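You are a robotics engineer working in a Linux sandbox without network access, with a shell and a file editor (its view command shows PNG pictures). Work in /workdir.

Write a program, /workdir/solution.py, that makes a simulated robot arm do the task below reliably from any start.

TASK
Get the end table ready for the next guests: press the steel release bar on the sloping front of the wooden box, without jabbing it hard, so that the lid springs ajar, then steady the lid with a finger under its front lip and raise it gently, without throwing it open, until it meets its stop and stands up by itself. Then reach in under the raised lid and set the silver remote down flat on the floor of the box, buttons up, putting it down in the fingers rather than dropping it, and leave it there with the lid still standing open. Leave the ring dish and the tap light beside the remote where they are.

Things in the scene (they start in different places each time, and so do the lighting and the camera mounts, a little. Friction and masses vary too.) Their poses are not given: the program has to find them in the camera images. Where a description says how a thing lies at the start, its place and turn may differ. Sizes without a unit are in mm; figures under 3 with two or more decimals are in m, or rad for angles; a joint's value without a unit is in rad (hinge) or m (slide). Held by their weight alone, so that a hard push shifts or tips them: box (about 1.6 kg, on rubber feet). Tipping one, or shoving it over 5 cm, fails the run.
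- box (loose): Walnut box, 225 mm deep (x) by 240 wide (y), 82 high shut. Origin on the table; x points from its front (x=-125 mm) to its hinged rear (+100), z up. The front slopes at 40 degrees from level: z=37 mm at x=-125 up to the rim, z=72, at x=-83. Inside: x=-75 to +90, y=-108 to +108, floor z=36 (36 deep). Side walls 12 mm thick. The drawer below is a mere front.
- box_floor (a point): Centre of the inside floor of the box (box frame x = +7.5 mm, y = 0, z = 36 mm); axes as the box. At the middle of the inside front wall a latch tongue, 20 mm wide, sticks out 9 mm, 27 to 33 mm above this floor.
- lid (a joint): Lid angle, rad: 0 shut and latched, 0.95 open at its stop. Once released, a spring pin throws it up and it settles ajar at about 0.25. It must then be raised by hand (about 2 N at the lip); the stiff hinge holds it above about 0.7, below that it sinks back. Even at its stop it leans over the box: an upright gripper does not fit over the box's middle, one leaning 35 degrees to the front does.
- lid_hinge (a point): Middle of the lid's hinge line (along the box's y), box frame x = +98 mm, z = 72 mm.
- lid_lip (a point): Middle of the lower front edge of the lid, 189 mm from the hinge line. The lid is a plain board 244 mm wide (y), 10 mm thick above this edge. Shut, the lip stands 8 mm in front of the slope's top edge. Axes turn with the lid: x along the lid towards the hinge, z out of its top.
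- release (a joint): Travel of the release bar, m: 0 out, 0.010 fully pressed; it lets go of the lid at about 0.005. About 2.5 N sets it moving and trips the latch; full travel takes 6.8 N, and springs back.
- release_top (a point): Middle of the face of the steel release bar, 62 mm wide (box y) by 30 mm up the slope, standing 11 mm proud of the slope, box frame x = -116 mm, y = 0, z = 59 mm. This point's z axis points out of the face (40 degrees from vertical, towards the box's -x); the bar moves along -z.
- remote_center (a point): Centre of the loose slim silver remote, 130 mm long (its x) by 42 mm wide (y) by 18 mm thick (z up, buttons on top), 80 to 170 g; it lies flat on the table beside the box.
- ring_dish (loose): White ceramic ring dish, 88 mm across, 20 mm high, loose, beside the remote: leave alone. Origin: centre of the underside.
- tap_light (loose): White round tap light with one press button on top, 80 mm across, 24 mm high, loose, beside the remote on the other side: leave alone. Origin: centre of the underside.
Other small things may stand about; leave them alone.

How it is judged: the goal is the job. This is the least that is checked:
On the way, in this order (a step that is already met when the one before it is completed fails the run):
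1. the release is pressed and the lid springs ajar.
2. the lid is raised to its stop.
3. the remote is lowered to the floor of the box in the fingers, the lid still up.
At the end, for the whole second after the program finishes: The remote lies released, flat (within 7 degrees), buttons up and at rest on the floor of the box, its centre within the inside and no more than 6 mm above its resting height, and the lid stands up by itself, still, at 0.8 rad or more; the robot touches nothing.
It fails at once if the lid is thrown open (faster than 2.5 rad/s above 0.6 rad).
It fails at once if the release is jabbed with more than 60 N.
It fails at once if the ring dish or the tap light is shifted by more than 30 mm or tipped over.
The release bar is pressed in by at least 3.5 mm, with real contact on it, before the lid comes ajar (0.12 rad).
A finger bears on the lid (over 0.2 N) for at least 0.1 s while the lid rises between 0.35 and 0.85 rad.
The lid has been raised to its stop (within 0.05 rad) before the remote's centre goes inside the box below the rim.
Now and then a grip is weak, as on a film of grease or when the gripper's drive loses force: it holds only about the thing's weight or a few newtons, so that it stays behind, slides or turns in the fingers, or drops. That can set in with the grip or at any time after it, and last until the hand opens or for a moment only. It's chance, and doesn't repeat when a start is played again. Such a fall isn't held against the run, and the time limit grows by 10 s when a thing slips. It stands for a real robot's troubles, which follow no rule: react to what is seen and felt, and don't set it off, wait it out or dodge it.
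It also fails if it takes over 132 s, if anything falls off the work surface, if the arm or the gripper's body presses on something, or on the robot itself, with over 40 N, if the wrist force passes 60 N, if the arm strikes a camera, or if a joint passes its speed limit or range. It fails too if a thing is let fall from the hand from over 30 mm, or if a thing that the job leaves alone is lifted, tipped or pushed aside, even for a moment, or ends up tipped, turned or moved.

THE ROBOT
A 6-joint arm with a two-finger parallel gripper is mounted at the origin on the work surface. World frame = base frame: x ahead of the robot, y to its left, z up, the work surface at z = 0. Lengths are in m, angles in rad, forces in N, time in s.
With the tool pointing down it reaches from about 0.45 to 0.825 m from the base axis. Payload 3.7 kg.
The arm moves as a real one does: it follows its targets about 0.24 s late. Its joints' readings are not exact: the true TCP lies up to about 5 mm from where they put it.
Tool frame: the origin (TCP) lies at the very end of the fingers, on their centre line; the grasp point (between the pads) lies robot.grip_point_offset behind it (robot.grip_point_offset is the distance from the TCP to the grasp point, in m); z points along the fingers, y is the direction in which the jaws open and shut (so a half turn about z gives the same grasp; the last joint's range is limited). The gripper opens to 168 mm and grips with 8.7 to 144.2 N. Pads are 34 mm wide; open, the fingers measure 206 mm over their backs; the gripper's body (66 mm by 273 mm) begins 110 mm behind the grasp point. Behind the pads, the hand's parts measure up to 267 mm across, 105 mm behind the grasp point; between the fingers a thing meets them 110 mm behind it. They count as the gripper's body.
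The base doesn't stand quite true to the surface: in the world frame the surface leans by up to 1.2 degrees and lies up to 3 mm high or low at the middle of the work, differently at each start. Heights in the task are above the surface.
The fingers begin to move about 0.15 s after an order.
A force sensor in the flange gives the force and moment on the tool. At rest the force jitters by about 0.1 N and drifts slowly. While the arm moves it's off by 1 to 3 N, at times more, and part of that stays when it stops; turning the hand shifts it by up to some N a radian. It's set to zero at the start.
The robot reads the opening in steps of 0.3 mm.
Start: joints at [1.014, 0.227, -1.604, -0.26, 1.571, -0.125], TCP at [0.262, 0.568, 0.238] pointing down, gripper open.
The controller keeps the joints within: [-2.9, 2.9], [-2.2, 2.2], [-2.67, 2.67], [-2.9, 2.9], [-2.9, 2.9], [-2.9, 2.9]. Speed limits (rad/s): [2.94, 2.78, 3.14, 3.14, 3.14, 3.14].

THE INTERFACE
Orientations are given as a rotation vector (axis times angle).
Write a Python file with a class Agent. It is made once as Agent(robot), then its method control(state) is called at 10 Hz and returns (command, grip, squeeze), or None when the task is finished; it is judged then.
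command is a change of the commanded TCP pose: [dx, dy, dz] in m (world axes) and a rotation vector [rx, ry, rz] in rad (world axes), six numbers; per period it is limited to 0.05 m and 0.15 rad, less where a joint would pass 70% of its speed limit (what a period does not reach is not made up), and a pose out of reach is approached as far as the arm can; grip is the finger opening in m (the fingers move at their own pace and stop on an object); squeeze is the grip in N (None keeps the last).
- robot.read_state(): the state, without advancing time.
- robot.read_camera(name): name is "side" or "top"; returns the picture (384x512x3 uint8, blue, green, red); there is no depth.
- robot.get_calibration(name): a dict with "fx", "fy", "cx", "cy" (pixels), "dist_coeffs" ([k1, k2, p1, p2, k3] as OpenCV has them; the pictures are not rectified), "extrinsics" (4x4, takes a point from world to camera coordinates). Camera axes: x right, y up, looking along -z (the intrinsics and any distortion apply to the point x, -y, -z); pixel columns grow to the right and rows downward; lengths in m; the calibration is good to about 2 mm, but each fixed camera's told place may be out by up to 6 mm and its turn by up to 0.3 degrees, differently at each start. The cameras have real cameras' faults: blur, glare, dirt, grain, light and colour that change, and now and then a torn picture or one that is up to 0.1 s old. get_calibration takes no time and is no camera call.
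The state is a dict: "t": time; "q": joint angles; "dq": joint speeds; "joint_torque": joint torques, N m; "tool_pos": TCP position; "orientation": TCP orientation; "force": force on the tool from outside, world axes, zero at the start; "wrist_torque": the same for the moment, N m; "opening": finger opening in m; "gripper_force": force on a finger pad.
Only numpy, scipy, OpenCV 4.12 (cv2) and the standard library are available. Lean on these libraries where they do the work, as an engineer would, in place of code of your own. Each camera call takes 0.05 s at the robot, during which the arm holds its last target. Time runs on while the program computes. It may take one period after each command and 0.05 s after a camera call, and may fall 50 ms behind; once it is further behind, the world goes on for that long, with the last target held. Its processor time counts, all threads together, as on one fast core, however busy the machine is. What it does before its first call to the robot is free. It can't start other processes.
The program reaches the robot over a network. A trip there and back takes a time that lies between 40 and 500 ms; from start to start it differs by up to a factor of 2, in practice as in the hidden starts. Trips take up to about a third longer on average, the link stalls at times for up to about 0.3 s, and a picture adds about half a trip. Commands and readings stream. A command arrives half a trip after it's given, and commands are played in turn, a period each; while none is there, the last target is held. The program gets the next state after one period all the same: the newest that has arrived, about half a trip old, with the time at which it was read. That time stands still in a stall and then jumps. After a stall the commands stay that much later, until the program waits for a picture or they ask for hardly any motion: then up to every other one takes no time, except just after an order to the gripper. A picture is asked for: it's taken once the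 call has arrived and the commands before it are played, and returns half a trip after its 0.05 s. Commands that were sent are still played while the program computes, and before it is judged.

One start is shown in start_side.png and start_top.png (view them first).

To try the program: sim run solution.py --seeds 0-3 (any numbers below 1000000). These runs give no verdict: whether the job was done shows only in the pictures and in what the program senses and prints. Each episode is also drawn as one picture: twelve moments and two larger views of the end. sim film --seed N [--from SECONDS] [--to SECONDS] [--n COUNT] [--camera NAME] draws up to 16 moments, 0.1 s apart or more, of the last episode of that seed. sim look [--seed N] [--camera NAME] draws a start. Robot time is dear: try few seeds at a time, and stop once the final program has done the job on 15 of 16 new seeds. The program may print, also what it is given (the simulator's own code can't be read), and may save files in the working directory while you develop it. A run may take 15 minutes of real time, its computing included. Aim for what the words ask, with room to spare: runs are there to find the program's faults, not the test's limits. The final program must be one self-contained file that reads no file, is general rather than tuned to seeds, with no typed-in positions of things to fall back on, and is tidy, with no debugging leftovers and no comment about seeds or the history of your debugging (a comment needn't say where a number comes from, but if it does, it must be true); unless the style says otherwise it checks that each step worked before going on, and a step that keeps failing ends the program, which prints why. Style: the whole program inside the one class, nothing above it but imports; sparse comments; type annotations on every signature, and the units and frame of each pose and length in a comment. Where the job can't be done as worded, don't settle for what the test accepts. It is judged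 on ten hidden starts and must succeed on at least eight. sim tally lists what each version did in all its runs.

View /workdir/start_side.png

View /workdir/start_top.png

```bash
cd /workdir; ls -la; sim --help; sim run --help; sim look --help; sim film --help; python3 -V; nproc
```

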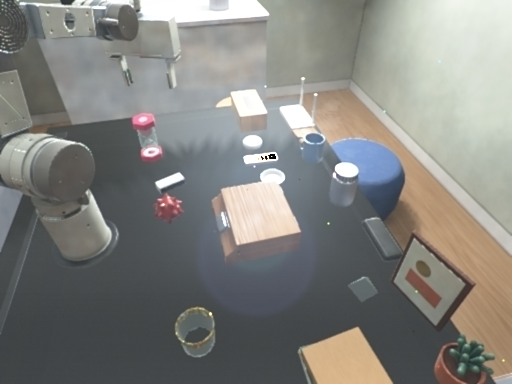

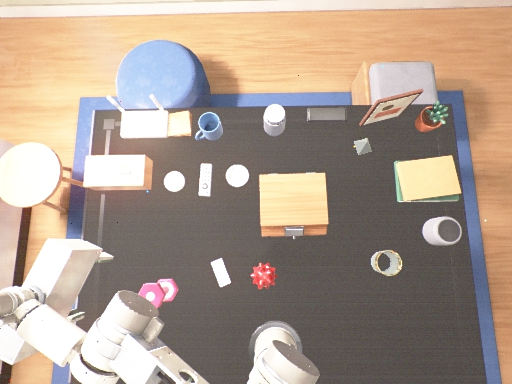

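```text
total 504
drwxr-xr-x  3 agent agent   4096 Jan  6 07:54 .
drwxr-xr-x 23 root  root    4096 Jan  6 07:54 ..
drwxr-xr-x  2 agent agent   4096 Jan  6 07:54 pics
-rw-r--r--  1 agent agent 213148 Jan  1  1970 start_side.png
-rw-r--r--  1 agent agent 285256 Jan  1  1970 start_top.png
usage: sim [-h] {run,look,film,tally} ...

positional arguments:
  {run,look,film,tally}

options:
  -h, --help            show this help message and exit
usage: sim run [-h] [--seeds SEEDS] [--film] program

positional arguments:
  program

options:
  -h, --help     show this help message and exit
  --seeds SEEDS
  --film
usage: sim look [-h] [--seed SEED] [--camera CAMERA]

options:
  -h, --help       show this help message and exit
  --seed SEED
  --camera CAMERA
usage: sim film [-h] [--seed SEED] [--from START] [--to STOP] [--n N]
                [--camera CAMERA]

options:
  -h, --help       show this help message and exit
  --seed SEED
  --from START
  --to STOP
  --n N
  --camera CAMERA
Python 3.13.15
4
```

```bash
cd /workdir; for s in 0 1 2 3 4 5; do sim look --seed $s; done; ls -la pics; sim tally
```

```text
picture: /workdir/pics/look_1.png
picture: /workdir/pics/look_2.png
picture: /workdir/pics/look_3.png
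picture: /workdir/pics/look_4.png
picture: /workdir/pics/look_5.png
picture: /workdir/pics/look_6.png
total 1392
drwxr-xr-x 2 agent agent   4096 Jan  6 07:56 .
drwxr-xr-x 3 agent agent   4096 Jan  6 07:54 ..
-rw-r--r-- 1 agent agent 214849 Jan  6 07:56 look_1.png
-rw-r--r-- 1 agent agent 219002 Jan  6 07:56 look_2.png
-rw-r--r-- 1 agent agent 216444 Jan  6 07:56 look_3.png
-rw-r--r-- 1 agent agent 221197 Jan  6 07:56 look_4.png
-rw-r--r-- 1 agent agent 297526 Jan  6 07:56 look_5.png
-rw-r--r-- 1 agent agent 235233 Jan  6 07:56 look_6.png
no runs yet
```

```bash
cd /workdir; for s in 0 1 2 3 4 5; do sim look --seed $s --camera top; done; python3 -c "
import cv2,numpy as np
a=[cv2.imread(f'pics/look_{i}.png') for i in range(1,13)]
print([x.shape for x in a])
cv2.imwrite('m1.png',np.vstack([np.hstack(a[0:3]),np.hstack(a[3:6])]))
cv2.imwrite('m2.png',np.vstack([np.hstack(a[6:9]),np.hstack(a[9:12])]))
"
```

View /workdir/m1.png

View /workdir/m2.png

```text
picture: /workdir/pics/look_7.png
picture: /workdir/pics/look_8.png
picture: /workdir/pics/look_9.png
picture: /workdir/pics/look_10.png
picture: /workdir/pics/look_11.png
picture: /workdir/pics/look_12.png
[(384, 512, 3), (384, 512, 3), (384, 512, 3), (384, 512, 3), (384, 512, 3), (384, 512, 3), (384, 512, 3), (384, 512, 3), (384, 512, 3), (384, 512, 3), (384, 512, 3), (384, 512, 3)]
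```

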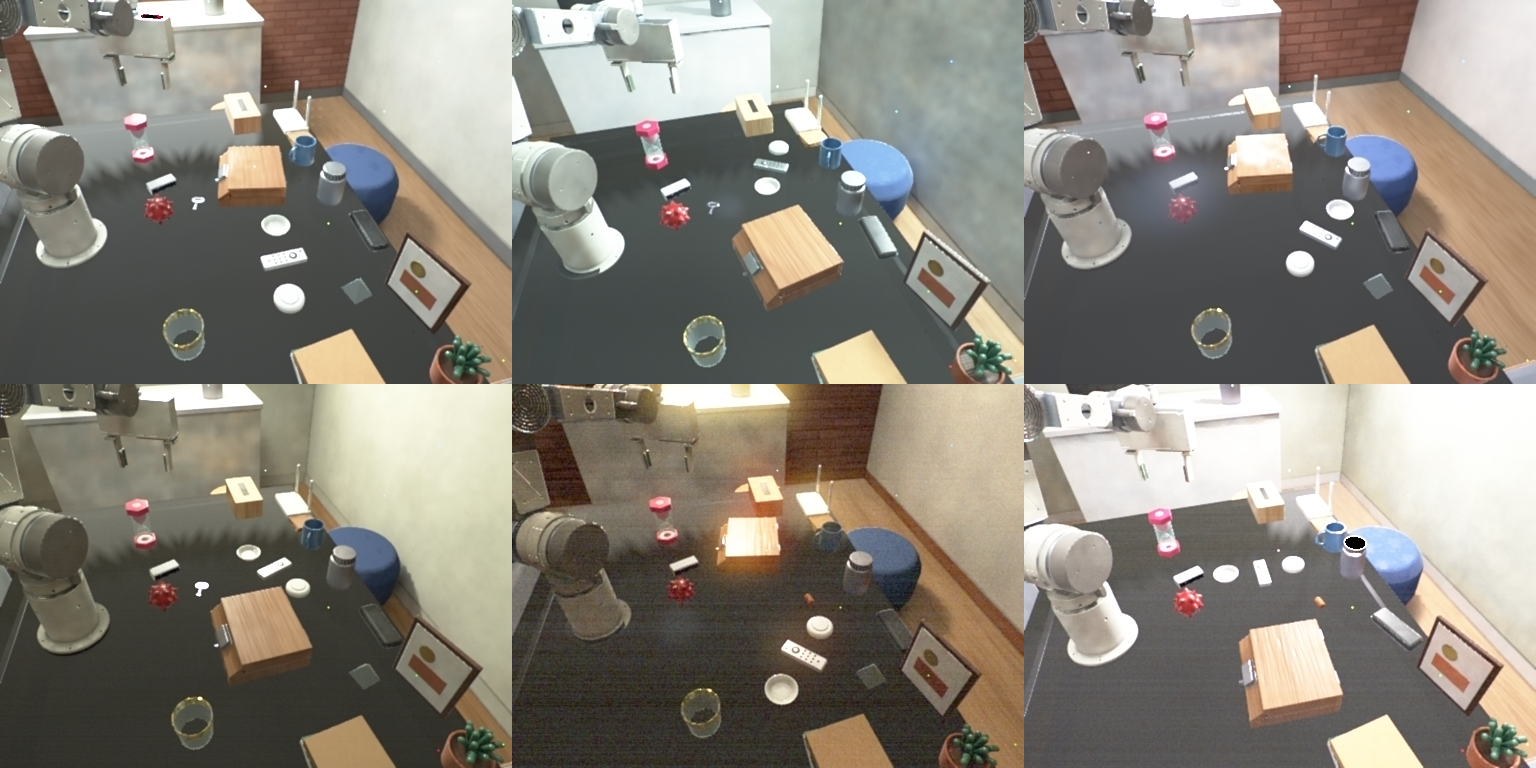

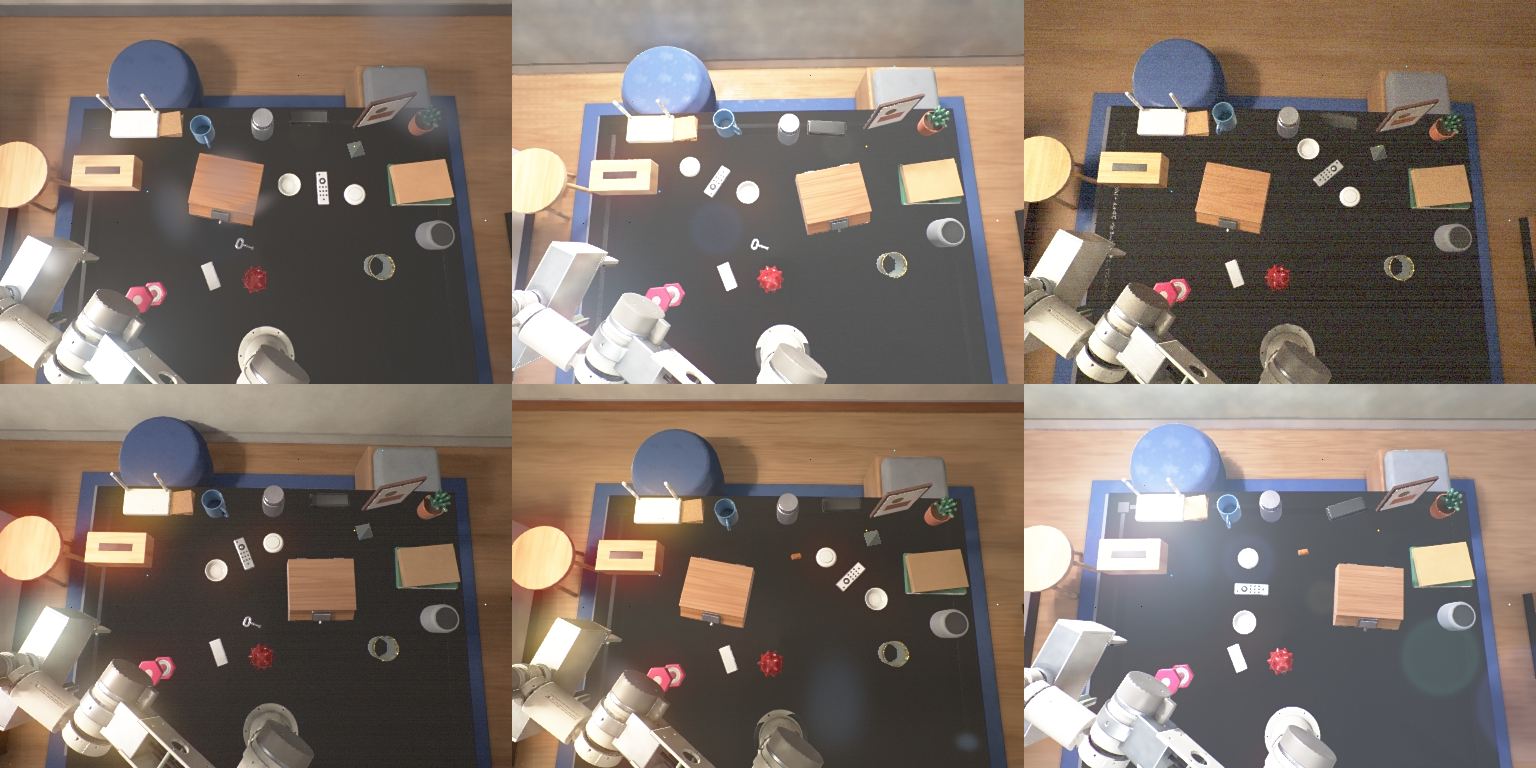

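```bash
mkdir -p /workdir/dev /workdir/data; cd /workdir; cat > dev/probe1.py <<'E'
import numpy as np, pickle, time, os
from scipy.spatial.transform import Rotation as R
class Agent:
    def __init__(s, robot):
        s.r=robot; s.log=[]; s.g=s.run(); s.imgs=[]
        print([a for a in dir(robot) if not a.startswith('_')], robot.grip_point_offset)
        s.cal={n:robot.get_calibration(n) for n in('side','top')}; print(s.cal)
    def snap(s):
        for n in('side','top'):
            im=s.r.read_camera(n); s.imgs.append((n,im,s.r.read_state()))
    def go(s,p,Rm,grip,T):
        n=int(T*10); dp=(np.array(p)-s.p); dr=(Rm*s.R.inv()).as_rotvec()
        u=np.linspace(0,1,n+1); u=np.diff(3*u*u-2*u**3)
        for k in u: yield np.r_[dp*k,dr*k],grip,None
        s.p=np.array(p); s.R=Rm
        for k in range(12): yield np.zeros(6),grip,None
        print(np.round(s.p,3),np.round(s.st['tool_pos'],4),np.round(s.st['q'],2),np.round(s.st['force'],2),s.st['t'])
    def run(s):
        print(s.st)
        s.p=np.array(s.st['tool_pos']); s.R=R.from_rotvec(s.st['orientation']); 
        for i in range(3): s.snap()
        D=R.from_matrix([[-1,0,0],[0,1,0],[0,0,-1]])
        if (D*s.R.inv()).magnitude()>np.pi/2: D=D*R.from_euler('z',np.pi)
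        e=lambda y,l,r=0:R.from_euler('z',y,degrees=True)*R.from_euler('x',r,degrees=True)*R.from_euler('y',-l,degrees=True)*D
        yield from s.go([.3,.55,.32],s.R,.168,1)
        yield from s.go([.6,.1,.3],e(0,0),.168,3); s.snap()
        yield from s.go([.55,-.3,.3],e(0,40),0.,3); s.snap()
        yield from s.go([.55,-.45,.42],e(0,60),0.,2); s.snap()
        yield from s.go([.5,-.45,.42],e(-70,20),0.06,3); s.snap()
        yield from s.go([.6,0,.3],e(60,35),0.06,4); s.snap()
        yield from s.go([.5,0,.22],e(0,40),0.06,3); s.snap()
        pickle.dump((s.cal,s.log,s.imgs),open('/workdir/data/probe1.pkl','wb'))
    def control(s,st):
        s.st=st; c=next(s.g,None); s.log.append((st,c)); return c
E
sim run dev/probe1.py --seeds 0
```

```text
seed 0: ran (39.18 s)
  peaks (forces smoothed over 0.04 s; joint_speed as a share of its limit): {'wrist_N': 1.19, 'joint_speed': 0.28}
  printed:
    ['IKError', 'get_calibration', 'grip_point_offset', 'read_camera', 'read_state'] 0.0115
    {'side': {'fx': 350.6773333333333, 'fy': 350.6773333333333, 'cx': 255.5, 'cy': 191.5, 'dist_coeffs': array([-0.05,  0.06,  0.  ,  0.  ,  0.  ]), 'extrinsics': array([[ 0.97029223, -0.24191923,  0.00284072, -0.55828556],
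           [ 0.15393771,  0.62638813,  0.76416038, -0.15470078],
           [-0.18664449, -0.74102159,  0.64502003, -1.06679105],
           [ 0.        ,  0.        ,  0.        ,  1.        ]])}, 'top': {'fx': 313.32, 'fy': 312.92800000000005, 'cx': 261.556, 'cy': 193.364, 'dist_coeffs': array([-0.05285,  0.06207,  0.00023,  0.00036, -0.02104]), 'extrinsics': array([[-0.00729561, -0.99992962, -0.00935563,  0.01823188],
           [ 0.98250363, -0.00890902,  0.18603024, -0.58111929],
           [-0.1861005 , -0.00783474,  0.98249948, -1.10760836],
           [ 0.        ,  0.        ,  0.        ,  1.        ]])}}
    {'t': 0.0, 'q': array([ 1.01389824,  0.22723404, -1.6042272 , -0.25952539,  1.57080417,
           -0.12511066]), 'dq': array([ 3.80595755e-04, -6.55173796e-05, -6.52327778e-04, -2.56535975e-04,
           -5.10335837e-04, -7.31594363e-05]), 'joint_torque': array([-1.77836206e-01, -4.51718514e+01,  3.68524300e+01, -8.73555850e+00,
           -3.31478351e-02,  4.73456031e-03]), 'tool_pos': array([0.26144529, 0.56747685, 0.23797574]), 'orientation': array([ 2.64534275e+00,  1.69373261e+00, -1.62114814e-03]), 'force': array([0., 0., 0.]), 'wrist_torque': array([-3.20908995e-05, -4.51529208e-04,  2.73134714e-04]), 'gripper_force': 0.0, 'opening': 0.168112}
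    [0.3  0.55 0.32] [0.3    0.5502 0.3206] [ 0.95  0.2  -1.38 -0.01  1.57 -0.19] [-0.87  0.1  -0.26] 5.4417
    [0.6 0.1 0.3] [0.6001 0.1003 0.3006] [ 0.04  0.14 -1.51 -0.08  1.57  0.04] [ 3.95 -3.72 -0.23] 9.6333
    [ 0.55 -0.3   0.3 ] [ 0.5501 -0.2997  0.3005] [-0.88  0.01 -2.27 -1.2   2.09 -0.75] [ 2.98 -3.72  3.22] 15.0083
    [ 0.55 -0.45  0.42] [ 0.5501 -0.4497  0.4205] [-1.16  0.21 -1.99 -1.23  2.49 -0.86] [ 1.89 -3.81  4.12] 19.375
    [ 0.5  -0.45  0.42] [ 0.5001 -0.4498  0.4205] [-0.78  0.09 -1.48 -0.32  1.42  0.42] [ 1.95 -9.43  1.89] 24.7583
    [0.6 0.  0.3] [0.6001 0.     0.3006] [-0.44 -0.04 -1.92 -0.37  2.18 -1.47] [-0.17 -1.11  3.26] 31.1167
    [0.5  0.   0.22] [ 0.5405 -0.0016  0.2326] [-0.24  0.14 -2.67 -1.9   1.72 -0.19] [ 2.88 -3.67  3.7 ] 36.5417
seed 0 drawn, picture: /workdir/pics/film_1_0.png
1 run
```

View /workdir/pics/film_1_0.png

```bash
cd /workdir; cat > dev/v1.py <<'E'
import pickle,numpy as np,cv2
cal,log,imgs=pickle.load(open('data/probe1.pkl','rb'))
for n in cal: print(n,np.linalg.inv(cal[n]['extrinsics'])[:3,3])
s=[i[1] for i in imgs if i[0]=='side'][3:]
t=[i[1] for i in imgs if i[0]=='top'][3:]
cv2.imwrite('m1.png',np.vstack([np.hstack(s[:3]),np.hstack(s[3:6]),np.hstack(t[:3]),np.hstack(t[3:6])]))
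print([round(l[0]['t'],2) for l in log[:60]])
E
python3 dev/v1.py
```

View /workdir/m1.png

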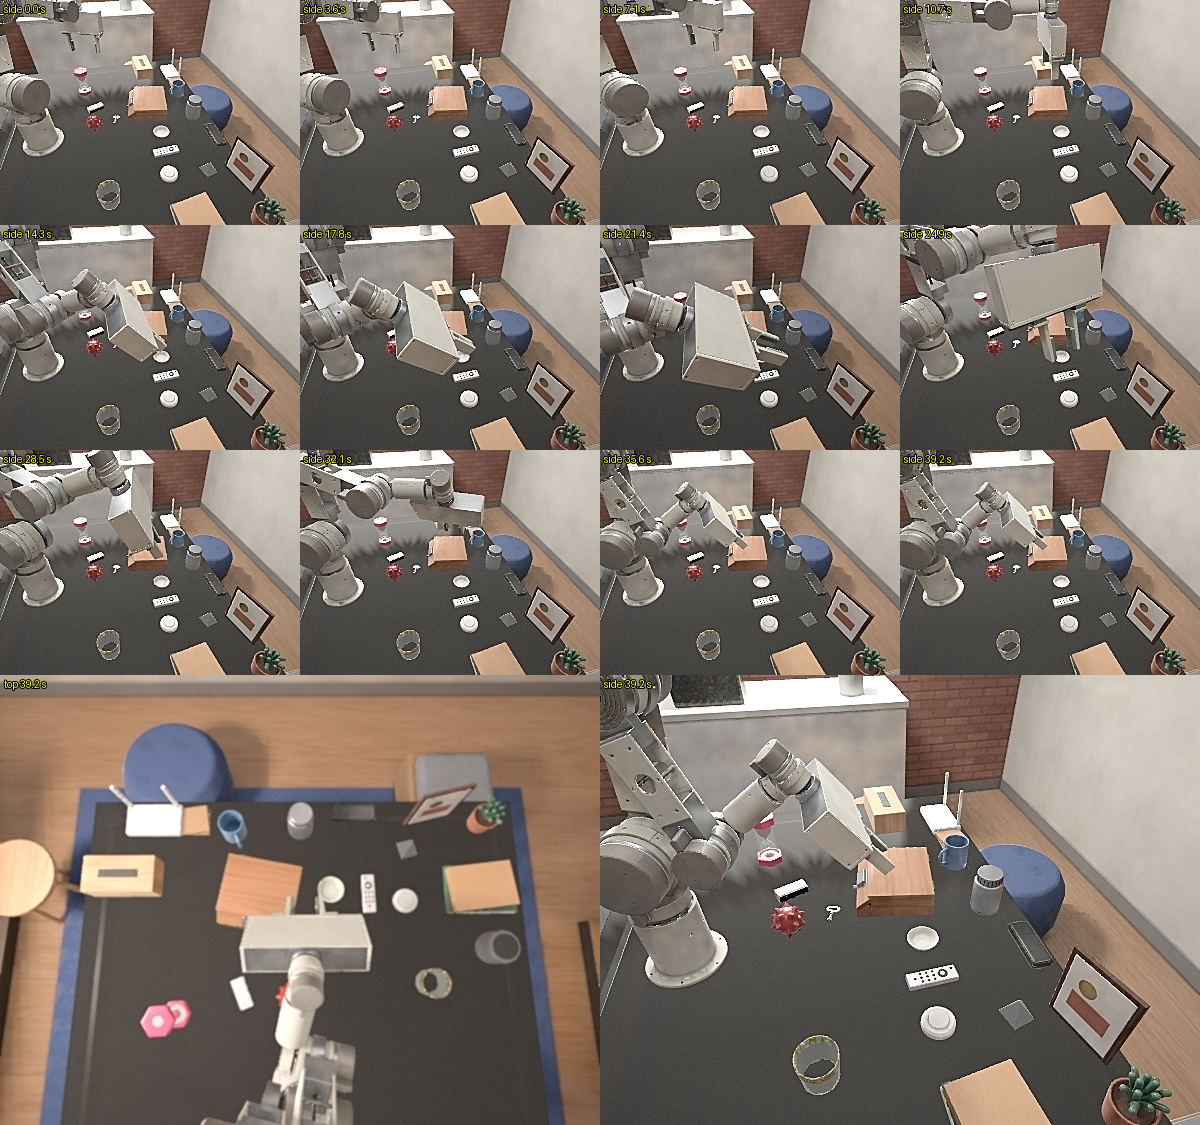

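```text
side [ 0.36640376 -0.82867248  0.80790373]
top [0.36495836 0.00437557 1.19650096]
[0.0, 3.34, 3.42, 3.53, 3.64, 3.73, 3.84, 3.93, 4.03, 4.14, 4.24, 4.34, 4.43, 4.54, 4.62, 4.74, 4.84, 4.94, 5.03, 5.12, 5.24, 5.34, 5.44, 5.54, 5.63, 5.73, 5.83, 5.93, 6.04, 6.14, 6.22, 6.34, 6.44, 6.54, 6.63, 6.73, 6.83, 6.92, 7.04, 7.13, 7.23, 7.34, 7.44, 7.53, 7.63, 7.73, 7.83, 7.94, 8.03, 8.13, 8.24, 8.34, 8.43, 8.54, 8.64, 8.74, 8.84, 8.93, 9.03, 9.14]
```

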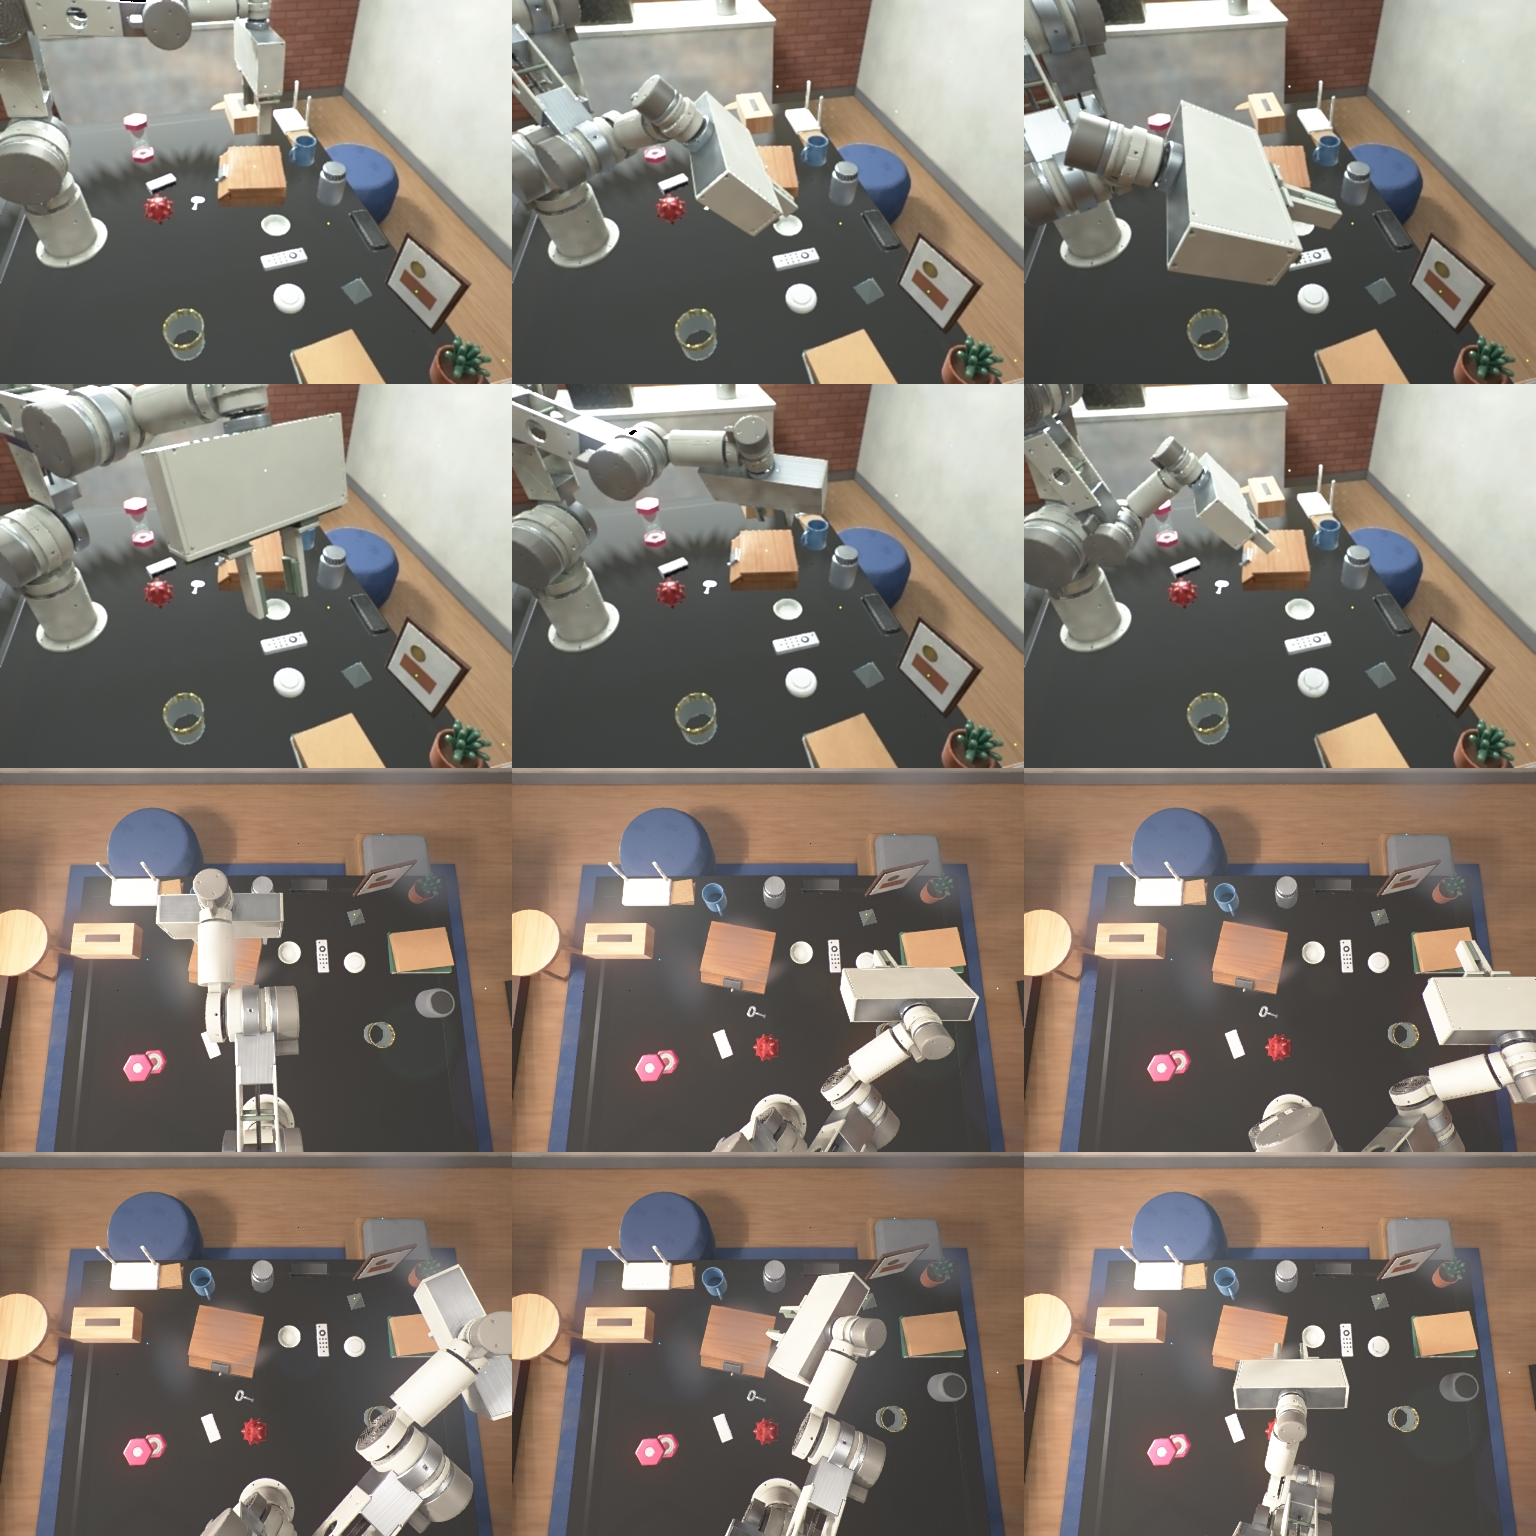

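```bash
cd /workdir; cat > dev/kin.py <<'E'
import pickle,numpy as np,cv2,itertools
from scipy.spatial.transform import Rotation as R
cal,log,imgs=pickle.load(open('data/probe1.pkl','rb'))
Q=np.array([l[0]['q'] for l in log]);P=np.array([l[0]['tool_pos'] for l in log]);O=R.from_rotvec([l[0]['orientation'] for l in log])
def rot(a,q): return R.from_rotvec(np.outer(q,np.eye(3)[a]))
best=[]
for a5,a6 in [(0,1),(2,1),(0,2),(2,0)]:
  for s in itertools.product([1,-1],repeat=5):
    Rs=[rot(2,Q[:,0])]
    for a,sg,j in zip([1,1,1,a5,a6],s,range(1,6)): Rs.append(Rs[-1]*rot(a,sg*Q[:,j]))
    E=Rs[-1].inv()*O; m=E.mean(); best.append(((E*m.inv()).magnitude().max(),a5,a6,s,m.as_matrix().round(3),Rs))
best.sort(key=lambda b:b[0])
for b in best[:3]: print(b[:5])
Rs=best[0][5]
M=[r.as_matrix() for r in Rs]
I=np.tile(np.eye(3),(len(Q),1,1))
cols=[I[:,:,2],M[0][:,:,0],M[0][:,:,1],M[1][:,:,0],M[1][:,:,2],M[2][:,:,0],M[2][:,:,2],M[3][:,:,0],M[3][:,:,2]]+[O.as_matrix()[:,:,i] for i in range(3)]
A=np.stack(cols,-1).reshape(-1,len(cols)); x=np.linalg.lstsq(A,P.ravel(),rcond=None)[0]; print(x.round(5),np.abs(A@x-P.ravel()).max())
s=[i[1] for i in imgs if i[0]=='side'][3:]
cv2.imwrite('m1.png',np.hstack([cv2.resize(s[2][140:260,240:340],None,fx=7,fy=7,interpolation=cv2.INTER_CUBIC),cv2.resize(s[3][130:250,220:330],None,fx=7,fy=7,interpolation=cv2.INTER_CUBIC)]))
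F=np.array([l[0]['force'] for l in log]);T=np.array([l[0]['wrist_torque'] for l in log])
import sys
np.set_printoptions(precision=2,suppress=True,linewidth=200)
for i in range(0,len(log),4): print(round(log[i][0]['t'],1),F[i],T[i],log[i][0]['opening'],log[i][0]['gripper_force'])
E
python3 dev/kin.py
```

View /workdir/m1.png

```text
(np.float64(1.237537672871711e-15), 2, 1, (1, -1, 1, 1, -1), array([[ 0., -1., -0.],
       [-0.,  0., -1.],
       [ 1.,  0., -0.]]))
(np.float64(0.4866151000291378), 2, 1, (-1, -1, 1, 1, -1), array([[-0.009, -1.   , -0.01 ],
       [-0.081,  0.011, -0.997],
       [ 0.997, -0.008, -0.081]]))
(np.float64(0.8500393015104268), 0, 2, (-1, -1, 1, -1, 1), array([[ 0.275,  0.256,  0.927],
       [-0.96 ,  0.013,  0.281],
       [ 0.06 , -0.967,  0.249]]))
[ 0.30958 -0.       0.078    0.       0.3346   0.       0.32574 -0.
  0.23016  0.      -0.       0.31339] 8.049116928532385e-16
0.0 [0. 0. 0.] [-0. -0.  0.] 0.168112 0.0
3.6 [ 0.16 -0.17 -0.02] [-0. -0. -0.] 0.168112 0.0
4.0 [-0.75  1.1  -1.09] [ 0.04  0.04 -0.01] 0.168112 0.0
4.4 [-0.43  0.58 -0.1 ] [-0.   -0.02 -0.  ] 0.168112 0.0
4.8 [-0.24  0.25 -0.12] [-0.01 -0.01  0.  ] 0.168112 0.0
5.2 [-0.7  -0.03 -0.44] [-0.01  0.02  0.  ] 0.168112 0.0
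5.6 [-0.67  0.   -0.44] [-0.01  0.02  0.  ] 0.168112 0.0
6.0 [-0.59  0.7   0.05] [0.07 0.04 0.  ] 0.168112 0.0
6.4 [-0.73  1.04 -0.65] [ 0.07  0.03 -0.  ] 0.168112 0.0
6.8 [ 0.73 -0.01 -0.13] [ 0.03 -0.01 -0.  ] 0.168112 0.0
7.2 [ 1.69  1.03 -0.59] [-0.01 -0.06 -0.01] 0.168112 0.0
7.6 [ 2.18 -1.03 -1.04] [-0.05 -0.11 -0.02] 0.168112 0.0
8.0 [ 3.28 -2.11 -1.05] [-0.11 -0.14 -0.03] 0.168112 0.0
8.4 [ 3.34 -4.3  -0.03] [-0.19 -0.17 -0.05] 0.168112 0.0
8.8 [ 4.05 -3.98 -0.24] [-0.21 -0.19 -0.05] 0.168112 0.0
9.2 [ 3.55 -3.77  0.01] [-0.15 -0.14 -0.04] 0.168112 0.0
9.6 [ 3.95 -3.72 -0.23] [-0.16 -0.14 -0.05] 0.168112 0.0
11.2 [ 3.85 -3.96 -0.02] [-0.16 -0.15 -0.05] 0.168112 0.0
11.6 [ 3.66 -3.33  0.09] [-0.1  -0.12 -0.05] 0.12798400000000001 0.0
12.0 [ 4.17 -3.92 -0.5 ] [-0.1   0.03 -0.05] 0.065664 0.0
12.4 [ 3.14 -2.46  0.75] [-0.12  0.35 -0.06] 0.003648 0.0
12.8 [ 3.78 -3.01  1.57] [-0.11  0.67 -0.07] 0.000608 0.0
13.2 [ 3.61 -3.87  2.69] [-0.14  1.04 -0.09] 0.000608 0.0
13.6 [ 2.97 -3.69  1.67] [-0.14  1.36 -0.12] 0.000608 0.0
14.0 [ 2.91 -4.07  3.05] [-0.15  1.54 -0.13] 0.000608 0.0
14.4 [ 3.37 -3.85  3.54] [-0.13  1.6  -0.13] 0.000608 0.0
14.8 [ 3.09 -3.81  3.03] [-0.1   1.61 -0.09] 0.000608 0.0
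16.4 [ 2.94 -4.02  3.02] [-0.1   1.61 -0.1 ] 0.000608 0.0
16.8 [ 2.97 -3.2   2.88] [-0.08  1.63 -0.08] 0.000608 0.0
17.2 [ 2.98 -3.15  3.35] [-0.07  1.7  -0.07] 0.000608 0.0
17.6 [ 2.62 -3.14  3.13] [-0.07  1.87 -0.08] 0.000608 0.0
18.0 [ 1.51 -3.23  4.44] [-0.09  2.01 -0.11] 0.000608 0.0
18.4 [ 2.83 -3.47  5.45] [-0.08  2.13 -0.13] 0.000608 0.0
18.8 [ 1.72 -3.76  4.35] [-0.07  2.21 -0.12] 0.000608 0.0
19.2 [ 2.21 -3.66  4.34] [-0.06  2.22 -0.12] 0.000608 0.0
20.8 [ 2.58 -3.75  4.38] [-0.06  2.22 -0.1 ] 0.000608 0.0
21.1 [ 2.28 -3.42  4.41] [-0.05  2.2  -0.07] 0.007904000000000001 0.0
21.6 [ 1.85 -3.73  4.32] [ 0.03  2.17 -0.13] 0.059584000000000005 0.0
21.9 [ 2.87 -4.3   4.72] [ 0.26  2.01 -0.13] 0.059888000000000004 0.0
22.4 [ 2.72 -5.03  4.28] [ 0.49  1.69 -0.13] 0.059888000000000004 0.0
22.8 [ 2.65 -6.82  4.23] [ 0.64  1.27 -0.14] 0.059888000000000004 0.0
23.1 [ 3.16 -7.83  2.46] [ 0.67  0.86 -0.14] 0.059888000000000004 0.0
23.5 [ 2.86 -8.57  1.78] [ 0.61  0.49 -0.12] 0.059888000000000004 0.0
23.9 [ 2.95 -8.99  1.94] [ 0.56  0.27 -0.09] 0.059888000000000004 0.0
24.4 [ 2.72 -9.82  1.72] [ 0.52  0.21 -0.11] 0.059888000000000004 0.0
24.8 [ 1.95 -9.43  1.89] [ 0.52  0.22 -0.1 ] 0.059888000000000004 0.0
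26.3 [ 2.19 -9.82  1.77] [ 0.52  0.22 -0.1 ] 0.059888000000000004 0.0
26.7 [ 1.92 -9.95  1.51] [ 0.49  0.25 -0.11] 0.059888000000000004 0.0
26.9 [ 2.06 -9.65  1.49] [ 0.47  0.32 -0.12] 0.059888000000000004 0.0
27.5 [ 3.2  -8.86  3.11] [ 0.33  0.51 -0.14] 0.059888000000000004 0.0
27.9 [ 4.1  -8.71  1.98] [ 0.27  0.77 -0.14] 0.059888000000000004 0.0
28.3 [ 3.38 -5.76  2.51] [ 0.01  1.   -0.13] 0.059888000000000004 0.0
28.7 [ 4.17 -3.95  2.31] [-0.31  1.13 -0.11] 0.059888000000000004 0.0
29.1 [ 3.8  -2.85  4.05] [-0.63  1.14 -0.09] 0.059888000000000004 0.0
29.5 [ 1.33 -0.85  2.53] [-0.92  1.09 -0.04] 0.059888000000000004 0.0
29.9 [ 1.45 -0.59  2.59] [-1.16  0.94 -0.02] 0.059888000000000004 0.0
30.1 [ 0.01 -0.96  3.25] [-1.24  0.86 -0.  ] 0.059888000000000004 0.0
30.7 [-0.06 -0.48  3.35] [-1.33  0.77  0.01] 0.059888000000000004 0.0
31.1 [-0.17 -1.11  3.26] [-1.34  0.78  0.01] 0.059888000000000004 0.0
32.7 [ 0.08 -0.71  3.43] [-1.34  0.77  0.01] 0.059888000000000004 0.0
33.1 [ 1.05 -0.24  2.72] [-1.32  0.76 -0.02] 0.059888000000000004 0.0
33.5 [ 0.48 -0.89  3.57] [-1.26  0.9  -0.02] 0.059888000000000004 0.0
34.0 [ 1.35 -1.32  3.84] [-1.11  1.11 -0.03] 0.059888000000000004 0.0
34.3 [ 2.36 -1.78  2.64] [-0.92  1.31 -0.06] 0.059888000000000004 0.0
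34.8 [ 2.25 -2.42  3.64] [-0.63  1.55 -0.06] 0.059888000000000004 0.0
35.1 [ 3.38 -3.57  3.25] [-0.38  1.53 -0.08] 0.059888000000000004 0.0
35.5 [ 2.88 -3.83  3.93] [-0.18  1.56 -0.1 ] 0.059888000000000004 0.0
35.9 [ 2.7  -4.18  3.9 ] [-0.1   1.56 -0.1 ] 0.059888000000000004 0.0
36.3 [ 3.31 -3.82  3.94] [-0.1   1.54 -0.1 ] 0.059888000000000004 0.0
```

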